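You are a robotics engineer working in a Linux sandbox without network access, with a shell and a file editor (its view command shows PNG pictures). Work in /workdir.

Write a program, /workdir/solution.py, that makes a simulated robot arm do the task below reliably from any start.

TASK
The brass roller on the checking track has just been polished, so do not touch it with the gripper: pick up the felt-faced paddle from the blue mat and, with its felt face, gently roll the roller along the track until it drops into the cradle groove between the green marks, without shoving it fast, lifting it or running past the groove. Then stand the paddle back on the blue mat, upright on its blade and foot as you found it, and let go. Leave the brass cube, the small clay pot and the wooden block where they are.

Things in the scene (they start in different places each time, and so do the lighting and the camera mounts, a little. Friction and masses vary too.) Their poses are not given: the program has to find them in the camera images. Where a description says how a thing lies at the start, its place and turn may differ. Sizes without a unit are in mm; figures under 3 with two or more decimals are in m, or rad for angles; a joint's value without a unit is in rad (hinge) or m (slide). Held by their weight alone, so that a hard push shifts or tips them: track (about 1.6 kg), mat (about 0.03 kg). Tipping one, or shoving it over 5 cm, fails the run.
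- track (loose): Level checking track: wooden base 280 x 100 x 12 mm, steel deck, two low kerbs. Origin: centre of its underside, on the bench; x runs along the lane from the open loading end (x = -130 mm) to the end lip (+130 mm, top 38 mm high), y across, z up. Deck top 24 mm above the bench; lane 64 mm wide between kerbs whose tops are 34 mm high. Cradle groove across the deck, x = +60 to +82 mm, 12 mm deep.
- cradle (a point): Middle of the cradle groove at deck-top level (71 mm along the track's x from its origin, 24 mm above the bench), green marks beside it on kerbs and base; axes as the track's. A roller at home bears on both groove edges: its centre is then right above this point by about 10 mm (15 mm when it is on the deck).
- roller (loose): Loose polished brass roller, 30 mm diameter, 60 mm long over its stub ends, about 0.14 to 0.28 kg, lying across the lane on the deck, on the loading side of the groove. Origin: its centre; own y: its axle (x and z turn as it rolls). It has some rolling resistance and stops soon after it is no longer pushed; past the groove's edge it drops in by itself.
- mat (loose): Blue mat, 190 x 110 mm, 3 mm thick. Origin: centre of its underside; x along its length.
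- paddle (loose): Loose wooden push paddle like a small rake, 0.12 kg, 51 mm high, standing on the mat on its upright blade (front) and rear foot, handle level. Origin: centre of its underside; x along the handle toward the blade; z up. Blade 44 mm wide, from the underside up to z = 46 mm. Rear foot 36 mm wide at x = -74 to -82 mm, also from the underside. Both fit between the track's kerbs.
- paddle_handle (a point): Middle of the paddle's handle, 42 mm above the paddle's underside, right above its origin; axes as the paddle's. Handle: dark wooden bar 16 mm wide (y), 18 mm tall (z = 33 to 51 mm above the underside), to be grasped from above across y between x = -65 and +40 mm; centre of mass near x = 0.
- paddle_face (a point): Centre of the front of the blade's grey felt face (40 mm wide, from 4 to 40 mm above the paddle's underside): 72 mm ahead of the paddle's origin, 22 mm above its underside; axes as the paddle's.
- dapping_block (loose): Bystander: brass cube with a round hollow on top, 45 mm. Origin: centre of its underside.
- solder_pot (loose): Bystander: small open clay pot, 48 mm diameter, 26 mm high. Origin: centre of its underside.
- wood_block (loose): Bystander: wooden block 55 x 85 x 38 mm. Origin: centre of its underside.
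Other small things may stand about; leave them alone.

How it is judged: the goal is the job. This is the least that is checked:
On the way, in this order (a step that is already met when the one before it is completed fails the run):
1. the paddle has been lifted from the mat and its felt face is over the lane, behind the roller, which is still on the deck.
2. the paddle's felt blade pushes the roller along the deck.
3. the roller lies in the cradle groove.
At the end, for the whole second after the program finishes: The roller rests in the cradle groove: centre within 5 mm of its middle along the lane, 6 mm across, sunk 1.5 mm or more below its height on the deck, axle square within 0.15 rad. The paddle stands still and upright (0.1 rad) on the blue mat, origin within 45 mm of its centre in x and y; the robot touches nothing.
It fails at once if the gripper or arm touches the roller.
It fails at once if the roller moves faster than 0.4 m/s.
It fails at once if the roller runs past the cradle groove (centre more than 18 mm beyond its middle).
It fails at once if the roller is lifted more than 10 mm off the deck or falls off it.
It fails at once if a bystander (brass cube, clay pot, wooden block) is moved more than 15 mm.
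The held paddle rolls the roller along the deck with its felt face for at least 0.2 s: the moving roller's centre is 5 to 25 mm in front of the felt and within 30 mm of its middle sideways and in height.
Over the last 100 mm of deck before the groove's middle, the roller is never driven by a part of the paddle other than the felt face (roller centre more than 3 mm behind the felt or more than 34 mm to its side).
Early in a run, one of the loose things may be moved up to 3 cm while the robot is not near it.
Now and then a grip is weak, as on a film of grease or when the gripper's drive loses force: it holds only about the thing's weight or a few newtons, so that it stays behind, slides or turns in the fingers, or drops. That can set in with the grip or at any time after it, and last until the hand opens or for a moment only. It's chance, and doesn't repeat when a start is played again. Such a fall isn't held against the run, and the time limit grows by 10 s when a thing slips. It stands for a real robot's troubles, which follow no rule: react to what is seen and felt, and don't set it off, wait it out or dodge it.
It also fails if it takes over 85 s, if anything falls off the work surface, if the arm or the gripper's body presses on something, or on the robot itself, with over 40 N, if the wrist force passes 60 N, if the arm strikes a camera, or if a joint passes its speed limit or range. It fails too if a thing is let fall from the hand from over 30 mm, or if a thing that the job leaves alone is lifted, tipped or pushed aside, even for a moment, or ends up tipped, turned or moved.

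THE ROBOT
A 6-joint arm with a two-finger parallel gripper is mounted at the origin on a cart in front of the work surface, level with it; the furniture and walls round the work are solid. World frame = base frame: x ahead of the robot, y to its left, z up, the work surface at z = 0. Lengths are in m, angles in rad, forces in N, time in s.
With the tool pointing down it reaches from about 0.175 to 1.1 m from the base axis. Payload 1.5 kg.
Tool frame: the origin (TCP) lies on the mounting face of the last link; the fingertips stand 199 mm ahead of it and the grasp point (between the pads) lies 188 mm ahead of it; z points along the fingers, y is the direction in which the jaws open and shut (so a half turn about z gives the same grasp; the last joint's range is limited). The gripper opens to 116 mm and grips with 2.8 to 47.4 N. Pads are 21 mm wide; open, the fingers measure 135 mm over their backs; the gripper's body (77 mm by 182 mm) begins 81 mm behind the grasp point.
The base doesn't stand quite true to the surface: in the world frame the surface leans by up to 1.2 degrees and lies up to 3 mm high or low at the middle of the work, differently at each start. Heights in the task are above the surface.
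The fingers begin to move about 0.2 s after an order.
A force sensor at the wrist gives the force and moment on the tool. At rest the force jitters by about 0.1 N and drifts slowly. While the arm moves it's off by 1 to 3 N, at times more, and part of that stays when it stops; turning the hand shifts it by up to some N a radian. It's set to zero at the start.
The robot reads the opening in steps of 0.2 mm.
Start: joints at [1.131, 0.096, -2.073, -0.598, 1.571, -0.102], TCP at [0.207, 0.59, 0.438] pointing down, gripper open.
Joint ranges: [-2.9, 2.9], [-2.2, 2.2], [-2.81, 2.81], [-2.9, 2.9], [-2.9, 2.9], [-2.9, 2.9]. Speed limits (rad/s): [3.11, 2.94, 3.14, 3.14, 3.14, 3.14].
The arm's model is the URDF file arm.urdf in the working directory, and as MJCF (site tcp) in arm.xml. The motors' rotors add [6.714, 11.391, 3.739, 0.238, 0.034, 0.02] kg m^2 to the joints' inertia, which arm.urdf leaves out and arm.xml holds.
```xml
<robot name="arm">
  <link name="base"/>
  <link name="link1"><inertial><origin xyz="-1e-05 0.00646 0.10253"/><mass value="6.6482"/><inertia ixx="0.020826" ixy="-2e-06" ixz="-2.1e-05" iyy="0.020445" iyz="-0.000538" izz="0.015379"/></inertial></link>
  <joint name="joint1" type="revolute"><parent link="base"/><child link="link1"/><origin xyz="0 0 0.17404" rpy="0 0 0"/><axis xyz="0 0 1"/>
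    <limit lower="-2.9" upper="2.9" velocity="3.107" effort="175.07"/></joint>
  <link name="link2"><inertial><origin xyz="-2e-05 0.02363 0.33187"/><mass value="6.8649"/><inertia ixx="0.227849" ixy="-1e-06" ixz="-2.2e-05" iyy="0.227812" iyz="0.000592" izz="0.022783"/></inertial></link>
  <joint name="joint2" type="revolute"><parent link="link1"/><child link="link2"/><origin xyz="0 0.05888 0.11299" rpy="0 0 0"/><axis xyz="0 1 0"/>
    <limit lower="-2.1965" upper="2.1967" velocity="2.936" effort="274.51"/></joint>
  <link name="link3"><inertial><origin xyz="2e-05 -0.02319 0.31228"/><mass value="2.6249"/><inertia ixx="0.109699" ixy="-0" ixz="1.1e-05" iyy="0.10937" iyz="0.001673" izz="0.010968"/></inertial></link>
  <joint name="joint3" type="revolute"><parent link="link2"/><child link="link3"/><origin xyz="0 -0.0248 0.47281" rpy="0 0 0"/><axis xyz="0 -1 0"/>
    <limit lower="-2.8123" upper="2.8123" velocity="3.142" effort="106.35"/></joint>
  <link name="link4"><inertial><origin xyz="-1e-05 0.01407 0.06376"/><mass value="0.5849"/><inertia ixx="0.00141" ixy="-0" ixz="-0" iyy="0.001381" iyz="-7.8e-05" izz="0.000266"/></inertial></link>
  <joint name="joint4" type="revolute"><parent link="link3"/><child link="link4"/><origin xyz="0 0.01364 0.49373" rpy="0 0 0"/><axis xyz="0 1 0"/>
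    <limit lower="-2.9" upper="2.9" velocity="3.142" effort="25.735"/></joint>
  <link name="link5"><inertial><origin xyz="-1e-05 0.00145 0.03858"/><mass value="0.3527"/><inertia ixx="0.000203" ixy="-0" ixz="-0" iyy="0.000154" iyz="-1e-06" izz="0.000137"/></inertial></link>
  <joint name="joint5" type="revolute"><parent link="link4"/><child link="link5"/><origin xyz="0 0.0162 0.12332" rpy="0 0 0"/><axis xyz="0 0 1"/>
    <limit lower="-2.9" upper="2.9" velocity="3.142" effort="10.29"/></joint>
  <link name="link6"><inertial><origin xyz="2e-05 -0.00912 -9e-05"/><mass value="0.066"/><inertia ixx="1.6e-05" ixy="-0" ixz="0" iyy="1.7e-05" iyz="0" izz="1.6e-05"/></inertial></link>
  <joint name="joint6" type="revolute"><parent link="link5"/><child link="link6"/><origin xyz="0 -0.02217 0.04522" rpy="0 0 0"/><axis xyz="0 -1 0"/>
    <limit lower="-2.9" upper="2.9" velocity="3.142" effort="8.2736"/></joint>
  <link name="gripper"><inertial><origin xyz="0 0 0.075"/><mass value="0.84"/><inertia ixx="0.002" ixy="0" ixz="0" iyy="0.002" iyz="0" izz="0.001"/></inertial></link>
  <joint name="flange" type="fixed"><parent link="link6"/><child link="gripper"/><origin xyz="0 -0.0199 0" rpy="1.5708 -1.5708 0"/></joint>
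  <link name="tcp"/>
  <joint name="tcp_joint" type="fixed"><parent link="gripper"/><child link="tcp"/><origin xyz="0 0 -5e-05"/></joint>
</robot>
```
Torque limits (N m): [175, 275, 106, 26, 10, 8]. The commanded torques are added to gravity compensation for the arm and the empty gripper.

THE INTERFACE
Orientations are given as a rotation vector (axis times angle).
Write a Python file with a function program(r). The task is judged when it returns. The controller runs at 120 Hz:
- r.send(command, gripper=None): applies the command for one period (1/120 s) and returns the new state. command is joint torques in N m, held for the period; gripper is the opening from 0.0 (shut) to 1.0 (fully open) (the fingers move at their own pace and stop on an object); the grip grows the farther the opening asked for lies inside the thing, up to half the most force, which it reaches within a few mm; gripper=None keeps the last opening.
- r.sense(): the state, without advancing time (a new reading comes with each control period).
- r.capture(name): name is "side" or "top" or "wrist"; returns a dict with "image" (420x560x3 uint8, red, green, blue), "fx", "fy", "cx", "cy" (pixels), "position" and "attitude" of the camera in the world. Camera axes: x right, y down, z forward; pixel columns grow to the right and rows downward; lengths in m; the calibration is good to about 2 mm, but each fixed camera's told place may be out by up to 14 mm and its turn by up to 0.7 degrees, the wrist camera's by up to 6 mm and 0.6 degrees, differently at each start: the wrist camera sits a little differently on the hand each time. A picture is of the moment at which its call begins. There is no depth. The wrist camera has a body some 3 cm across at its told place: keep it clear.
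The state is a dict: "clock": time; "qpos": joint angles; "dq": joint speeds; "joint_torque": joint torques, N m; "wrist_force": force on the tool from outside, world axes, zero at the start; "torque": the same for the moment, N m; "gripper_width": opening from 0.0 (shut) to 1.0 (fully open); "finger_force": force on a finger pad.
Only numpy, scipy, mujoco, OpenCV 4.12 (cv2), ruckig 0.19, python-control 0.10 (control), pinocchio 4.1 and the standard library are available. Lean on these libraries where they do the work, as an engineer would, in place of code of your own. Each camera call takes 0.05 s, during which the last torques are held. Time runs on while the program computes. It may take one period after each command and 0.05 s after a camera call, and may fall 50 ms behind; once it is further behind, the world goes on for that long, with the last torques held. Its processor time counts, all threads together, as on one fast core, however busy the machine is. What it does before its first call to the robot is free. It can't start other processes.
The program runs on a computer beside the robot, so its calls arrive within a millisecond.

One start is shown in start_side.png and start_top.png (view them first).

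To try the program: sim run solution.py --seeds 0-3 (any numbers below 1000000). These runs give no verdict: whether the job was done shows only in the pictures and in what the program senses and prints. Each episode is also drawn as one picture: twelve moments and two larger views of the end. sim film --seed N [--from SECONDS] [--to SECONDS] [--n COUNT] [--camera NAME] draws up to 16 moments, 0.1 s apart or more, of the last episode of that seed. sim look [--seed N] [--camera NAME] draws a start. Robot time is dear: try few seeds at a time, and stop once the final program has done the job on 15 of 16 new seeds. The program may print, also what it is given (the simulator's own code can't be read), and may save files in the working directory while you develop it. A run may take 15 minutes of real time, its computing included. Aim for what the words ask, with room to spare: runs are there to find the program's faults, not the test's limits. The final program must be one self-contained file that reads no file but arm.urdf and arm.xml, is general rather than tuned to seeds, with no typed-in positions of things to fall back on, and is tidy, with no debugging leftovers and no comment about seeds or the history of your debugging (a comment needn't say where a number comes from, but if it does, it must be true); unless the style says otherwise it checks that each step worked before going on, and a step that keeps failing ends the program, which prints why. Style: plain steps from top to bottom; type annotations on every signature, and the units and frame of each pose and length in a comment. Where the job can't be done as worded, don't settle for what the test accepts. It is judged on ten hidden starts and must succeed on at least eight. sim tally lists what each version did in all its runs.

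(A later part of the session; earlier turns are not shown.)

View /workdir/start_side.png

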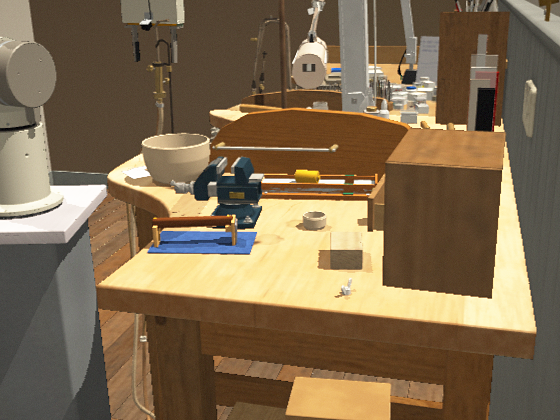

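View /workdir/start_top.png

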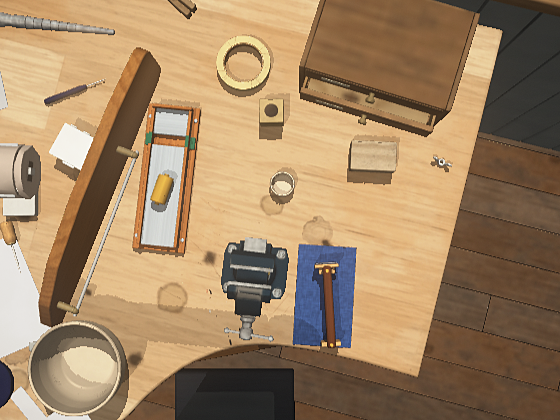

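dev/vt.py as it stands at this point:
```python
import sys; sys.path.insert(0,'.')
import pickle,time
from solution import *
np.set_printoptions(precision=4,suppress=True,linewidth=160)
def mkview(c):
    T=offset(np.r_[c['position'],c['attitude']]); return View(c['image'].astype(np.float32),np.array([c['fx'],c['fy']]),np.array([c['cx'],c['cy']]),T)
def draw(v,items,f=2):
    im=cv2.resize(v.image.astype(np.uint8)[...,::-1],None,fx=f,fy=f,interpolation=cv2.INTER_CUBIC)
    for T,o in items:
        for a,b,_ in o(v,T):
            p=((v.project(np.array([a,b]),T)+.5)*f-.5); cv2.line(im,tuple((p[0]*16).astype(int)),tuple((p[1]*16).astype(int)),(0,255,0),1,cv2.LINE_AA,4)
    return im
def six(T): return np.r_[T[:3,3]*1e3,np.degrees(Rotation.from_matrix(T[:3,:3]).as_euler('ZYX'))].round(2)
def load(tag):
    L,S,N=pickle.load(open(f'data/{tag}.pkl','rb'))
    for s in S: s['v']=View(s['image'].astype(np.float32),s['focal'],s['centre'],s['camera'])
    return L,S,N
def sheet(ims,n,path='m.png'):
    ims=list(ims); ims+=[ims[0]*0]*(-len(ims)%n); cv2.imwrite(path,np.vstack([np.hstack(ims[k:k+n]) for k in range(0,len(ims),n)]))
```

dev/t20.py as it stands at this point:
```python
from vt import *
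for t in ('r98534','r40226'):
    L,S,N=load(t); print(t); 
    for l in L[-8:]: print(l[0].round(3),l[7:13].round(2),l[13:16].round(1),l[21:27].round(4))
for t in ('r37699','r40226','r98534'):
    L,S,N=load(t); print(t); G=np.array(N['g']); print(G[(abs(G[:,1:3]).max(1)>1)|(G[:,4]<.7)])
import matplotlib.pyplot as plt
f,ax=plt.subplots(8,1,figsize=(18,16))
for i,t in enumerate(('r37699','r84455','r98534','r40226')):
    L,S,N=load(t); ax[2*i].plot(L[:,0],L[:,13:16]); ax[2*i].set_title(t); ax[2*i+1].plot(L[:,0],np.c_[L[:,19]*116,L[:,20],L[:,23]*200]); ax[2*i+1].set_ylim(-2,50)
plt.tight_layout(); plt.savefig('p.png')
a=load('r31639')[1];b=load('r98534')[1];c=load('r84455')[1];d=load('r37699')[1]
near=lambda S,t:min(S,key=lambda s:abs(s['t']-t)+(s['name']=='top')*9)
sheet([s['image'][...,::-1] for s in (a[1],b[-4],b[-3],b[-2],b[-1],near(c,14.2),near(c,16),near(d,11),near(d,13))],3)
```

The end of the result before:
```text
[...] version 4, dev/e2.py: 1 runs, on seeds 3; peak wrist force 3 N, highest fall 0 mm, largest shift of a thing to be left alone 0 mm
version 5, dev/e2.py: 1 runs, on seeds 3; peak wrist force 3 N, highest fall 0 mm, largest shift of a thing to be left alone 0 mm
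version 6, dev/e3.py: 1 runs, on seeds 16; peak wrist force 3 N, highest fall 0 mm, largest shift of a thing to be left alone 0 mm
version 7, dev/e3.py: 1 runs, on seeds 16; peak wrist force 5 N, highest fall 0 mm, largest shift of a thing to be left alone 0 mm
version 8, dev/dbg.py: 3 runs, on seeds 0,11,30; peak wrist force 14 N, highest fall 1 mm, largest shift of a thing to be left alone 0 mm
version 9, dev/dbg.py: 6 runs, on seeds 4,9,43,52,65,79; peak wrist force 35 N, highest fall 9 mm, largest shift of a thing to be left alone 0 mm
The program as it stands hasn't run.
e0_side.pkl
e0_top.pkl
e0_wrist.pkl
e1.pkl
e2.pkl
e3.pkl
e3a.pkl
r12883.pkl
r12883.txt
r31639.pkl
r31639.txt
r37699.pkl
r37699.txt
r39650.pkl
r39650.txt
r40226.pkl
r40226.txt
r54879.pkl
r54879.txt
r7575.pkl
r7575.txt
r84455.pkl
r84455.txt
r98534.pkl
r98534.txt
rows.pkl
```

View /workdir/start_top.png

```bash
cd /workdir && for t in r84455 r40226 r37699; do echo == $t; cat data/$t.txt; done; cat > dev/t20.py <<'E'
from vt import *
ims=[]
for tag in 'r12883 r7575 r54879 r37699 r84455 r39650'.split():
    L,S,N=load(tag); H=[s for s in S if 'seen' in s]
    for s in (H[0],H[4]):
        P=s['hand']@s['seen']; im=draw(s['v'],[(P,paddle_front_outline)],3)
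        c=(s['v'].project(np.array([[.05,0,.046]]),P)[0]*3).astype(int)
        ims.append(cv2.getRectSubPix(im,(450,450),(float(c[0]),float(c[1]))))
sheet(ims,4)
E
python dev/t20.py
```

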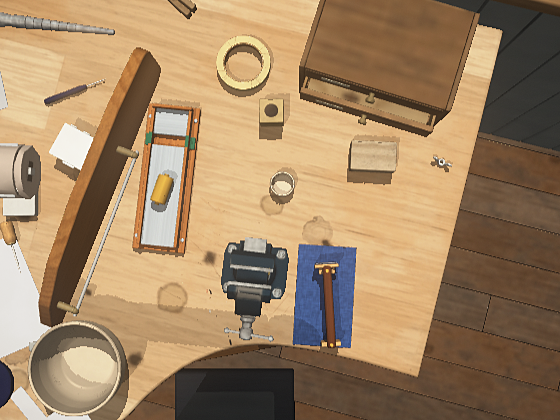

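```text
== r84455
0.0 >> survey
7.1 >> pick_up_paddle
11.2 >> go_to_track
13.1 >> start_turn
14.9 >> go_to_track
15.8 >> put_paddle_back
17.8 >> set_down
21.6 >> pick_up_paddle
25.3 >> go_to_track
27.0 >> start_turn
28.8 >> go_to_track
== r40226
0.0 >> survey
7.0 >> pick_up_paddle
11.1 >> go_to_track
12.6 >> start_turn
14.9 [-19.1 -26.2  36.    2.2   0.    0. ] R 11.8 -11.4 8.6 rel [31.4 13.6  3. ] F [-0.6 -0.5 -1.2]
15.2 [-24.1 -26.4  36.    2.2   0.    0. ] R 11.8 -11.4 8.5 rel [36.5 13.7  3. ] F [-0.4 -0.  -1.3]
16.5 [ -5.1 -43.5  36.   13.5   0.    0. ] R 14.0 -10.7 14.2 rel [26.3 27.4  3. ] F [-0.3 -0.3 -1.2]
17.0 [  0.3 -44.3  36.   19.2   0.    0. ] R 16.7 -9.9 19.0 rel [26.8 27.1  3. ] F [-0.4 -0.6 -1.4]
17.5 [  5.2 -44.8  36.   22.    0.    0. ] R 18.8 -9.0 24.2 rel [26.1 28.1  3. ] F [-0.4 -0.7 -1.4]
17.8 [  8.9 -45.5  36.   22.    0.    0. ] R 20.7 -8.2 28.9 rel [24.9 30.1  3. ] F [-0.3 -0.5 -1.1]
18.1 [ 10.4 -46.3  36.   22.    0.    0. ] R 21.4 -8.0 30.2 rel [24.5 31.4  3. ] F [-0.3 -0.3 -1.1]
18.1 >> roll_home
22.8 [ -3.3  -3.2  29.  -39.8  20.    0. ] R 27.1 -6.7 38.9 rel [20.6 16.8 18.1] F [-0.6 -0.2 -1.3]
23.7 [  3.1  -2.6  29.  -31.1  20.    0. ] R 31.2 -5.3 47.4 rel [20.5 12.2 18.1] F [-0.5 -0.2 -1. ]
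24.7 [  8.1  -1.9  29.  -22.6  20.    0. ] R 35.1 -4.5 54.6 rel [21.   8.  18.3] F [-0.4 -0.2 -1.3]
25.6 [ 12.5  -1.3  29.  -15.4  20.    0. ] R 39.1 -4.1 60.3 rel [21.4  4.4 18.4] F [-0.4 -0.4 -1. ]
26.5 [16.7 -0.8 29.  -9.7 20.   0. ] R 43.4 -4.2 65.2 rel [21.8  1.1 18.6] F [-0.2 -0.3 -1.2]
27.4 [21.  -0.4 29.  -4.8 20.  -0. ] R 46.8 -4.4 69.6 rel [21.1 -1.8 18.3] F [-0.4 -0.2 -1.1]
28.5 [29.2 -0.1 29.  -0.4 20.   0. ] R 54.1 -5.2 75.8 rel [20.  -4.9 17.9] F [-0.2 -0.2 -1.3]
29.0 [36.5  0.  29.   0.  20.   0. ] R 66.4 -5.9 80.7 rel [25.2 -5.9 18.3] F [-0.4 -0.5 -1.3]
30.2 [50.4  0.  29.   0.   0.   0. ] R 70.1 -5.1 89.5 rel [19.7 -5.1  6.1] F [-0.1 -0.1 -1.2]
30.2 >> seat_roller
31.5 [ 45. -21.  95.   0.   0.   0.] R 70.3 -4.8 89.7 rel [ 25.3  16.2 -60.1] F [-0.5 -0.6 -1. ]
38.2 >> put_paddle_back
40.2 >> set_down
46.4 >> pick_up_paddle
50.1 >> go_to_track
== r37699
0.0 >> survey
7.2 >> pick_up_paddle
11.2 >> go_to_track
12.7 >> put_paddle_back
14.5 >> set_down
20.6 >> pick_up_paddle
24.4 >> go_to_track
26.0 >> put_paddle_back
27.8 >> set_down
33.9 >> pick_up_paddle
36.3 >> put_paddle_back
36.3 >> set_down
38.4 >> pick_up_paddle
42.1 >> go_to_track
43.7 >> start_turn
46.0 [-45.3  21.5  36.   -1.6   0.    0. ] R -15.0 5.2 -7.9 rel [ 30.7 -15.5   3. ] F [-0.2  0.1 -0.6]
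46.7 [-43.   26.1  36.   -1.6   0.    0. ] R -12.7 8.8 -8.0 rel [ 30.8 -16.4   3. ] F [-0.2 -0.2 -0.2]
47.3 [-41.1  26.   36.   -1.6   0.    0. ] R -11.0 9.6 -6.6 rel [ 30.5 -15.6   3. ] F [-0.4 -0.  -0.1]
47.6 [-46.1  26.2  36.   -1.6   0.   -0. ] R -12.7 9.9 -6.7 rel [ 33.8 -15.3   3. ] F [-0.1 -0.3 -1.1]
48.9 [-30.8  41.4  36.  -11.7   0.    0. ] R -7.3 8.3 -11.6 rel [ 29.7 -27.7   3. ] F [-0.2 -0.1 -1.2]
49.4 [-22.5  41.2  36.  -16.6   0.    0. ] R -3.0 5.4 -20.3 rel [ 29.  -28.8   3. ] F [ 0.2 -0.2 -1.2]
50.1 [-13.1  40.2  36.  -25.3   0.    0. ] R 1.5 2.3 -28.0 rel [ 29.3 -28.1   3. ] F [-0.1 -0.  -1.1]
50.6 [ -4.7  38.7  36.  -30.    0.    0. ] R 4.9 -0.7 -35.8 rel [ 28.1 -29.3   3. ] F [ 0.1  0.1 -1.1]
51.0 [  0.2  38.   36.  -30.    0.    0. ] R 7.1 -2.6 -39.9 rel [ 26.3 -31.7   3. ] F [-0.1 -0.2 -1.3]
51.0 >> roll_home
54.3 [-23.2   2.5  29.   30.2  20.   -0. ] R 11.0 5.7 -40.5 rel [ 25.9 -14.5  20.1] F [-0.2  0.1 -1.2]
54.9 [-13.3   2.5  29.   29.5  20.    0. ] R 15.6 4.7 -44.9 rel [ 21.2 -12.3  18.4] F [-0.4 -0.3 -0.9]
55.8 [-8.2  2.1 29.  25.1 20.   0. ] R 19.3 4.1 -51.4 rel [20.8 -9.9 18.2] F [-0.2 -0.2 -1. ]
56.7 [-3.8  1.6 29.  18.6 20.  -0. ] R 23.1 3.5 -57.3 rel [21.1 -6.7 18.3] F [ 0.  -0.2 -1. ]
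57.6 [ 0.4  1.1 29.  12.7 20.  -0. ] R 26.9 3.2 -62.5 rel [21.3 -3.8 18.4] F [-0.3 -0.  -1.5]
58.5 [ 4.4  0.7 29.   7.5 20.   0. ] R 31.2 3.3 -66.8 rel [21.9 -0.8 18.6] F [-0.   0.1 -1.3]
59.4 [ 8.7  0.3 29.   3.2 20.   0. ] R 34.8 3.4 -71.4 rel [21.2  1.7 18.4] F [-0.  -0.2 -1.1]
60.4 [17.7 -0.  29.   0.  20.  -0. ] R 42.3 3.8 -77.4 rel [19.7  3.8 17.8] F [-0.1 -0.3 -1.1]
61.0 [27.4 -0.  29.   0.  20.  -0. ] R 50.4 4.2 -81.4 rel [18.2  4.2 17.3] F [-0.1 -0.2 -1. ]
62.6 [43.3  0.  29.   0.   0.   0. ] R 69.4 3.1 -89.0 rel [26.1  3.1  6.7] F [-0.1  0.  -1.2]
62.6 >> seat_roller
63.9 [ 45. -21.  95.   0.   0.   0.] R 69.5 2.8 -89.1 rel [ 24.5  23.8 -59.4] F [ 0.  -0.4 -1.1]
63.9 >> put_paddle_back
65.8 >> set_down
```

View /workdir/m.png

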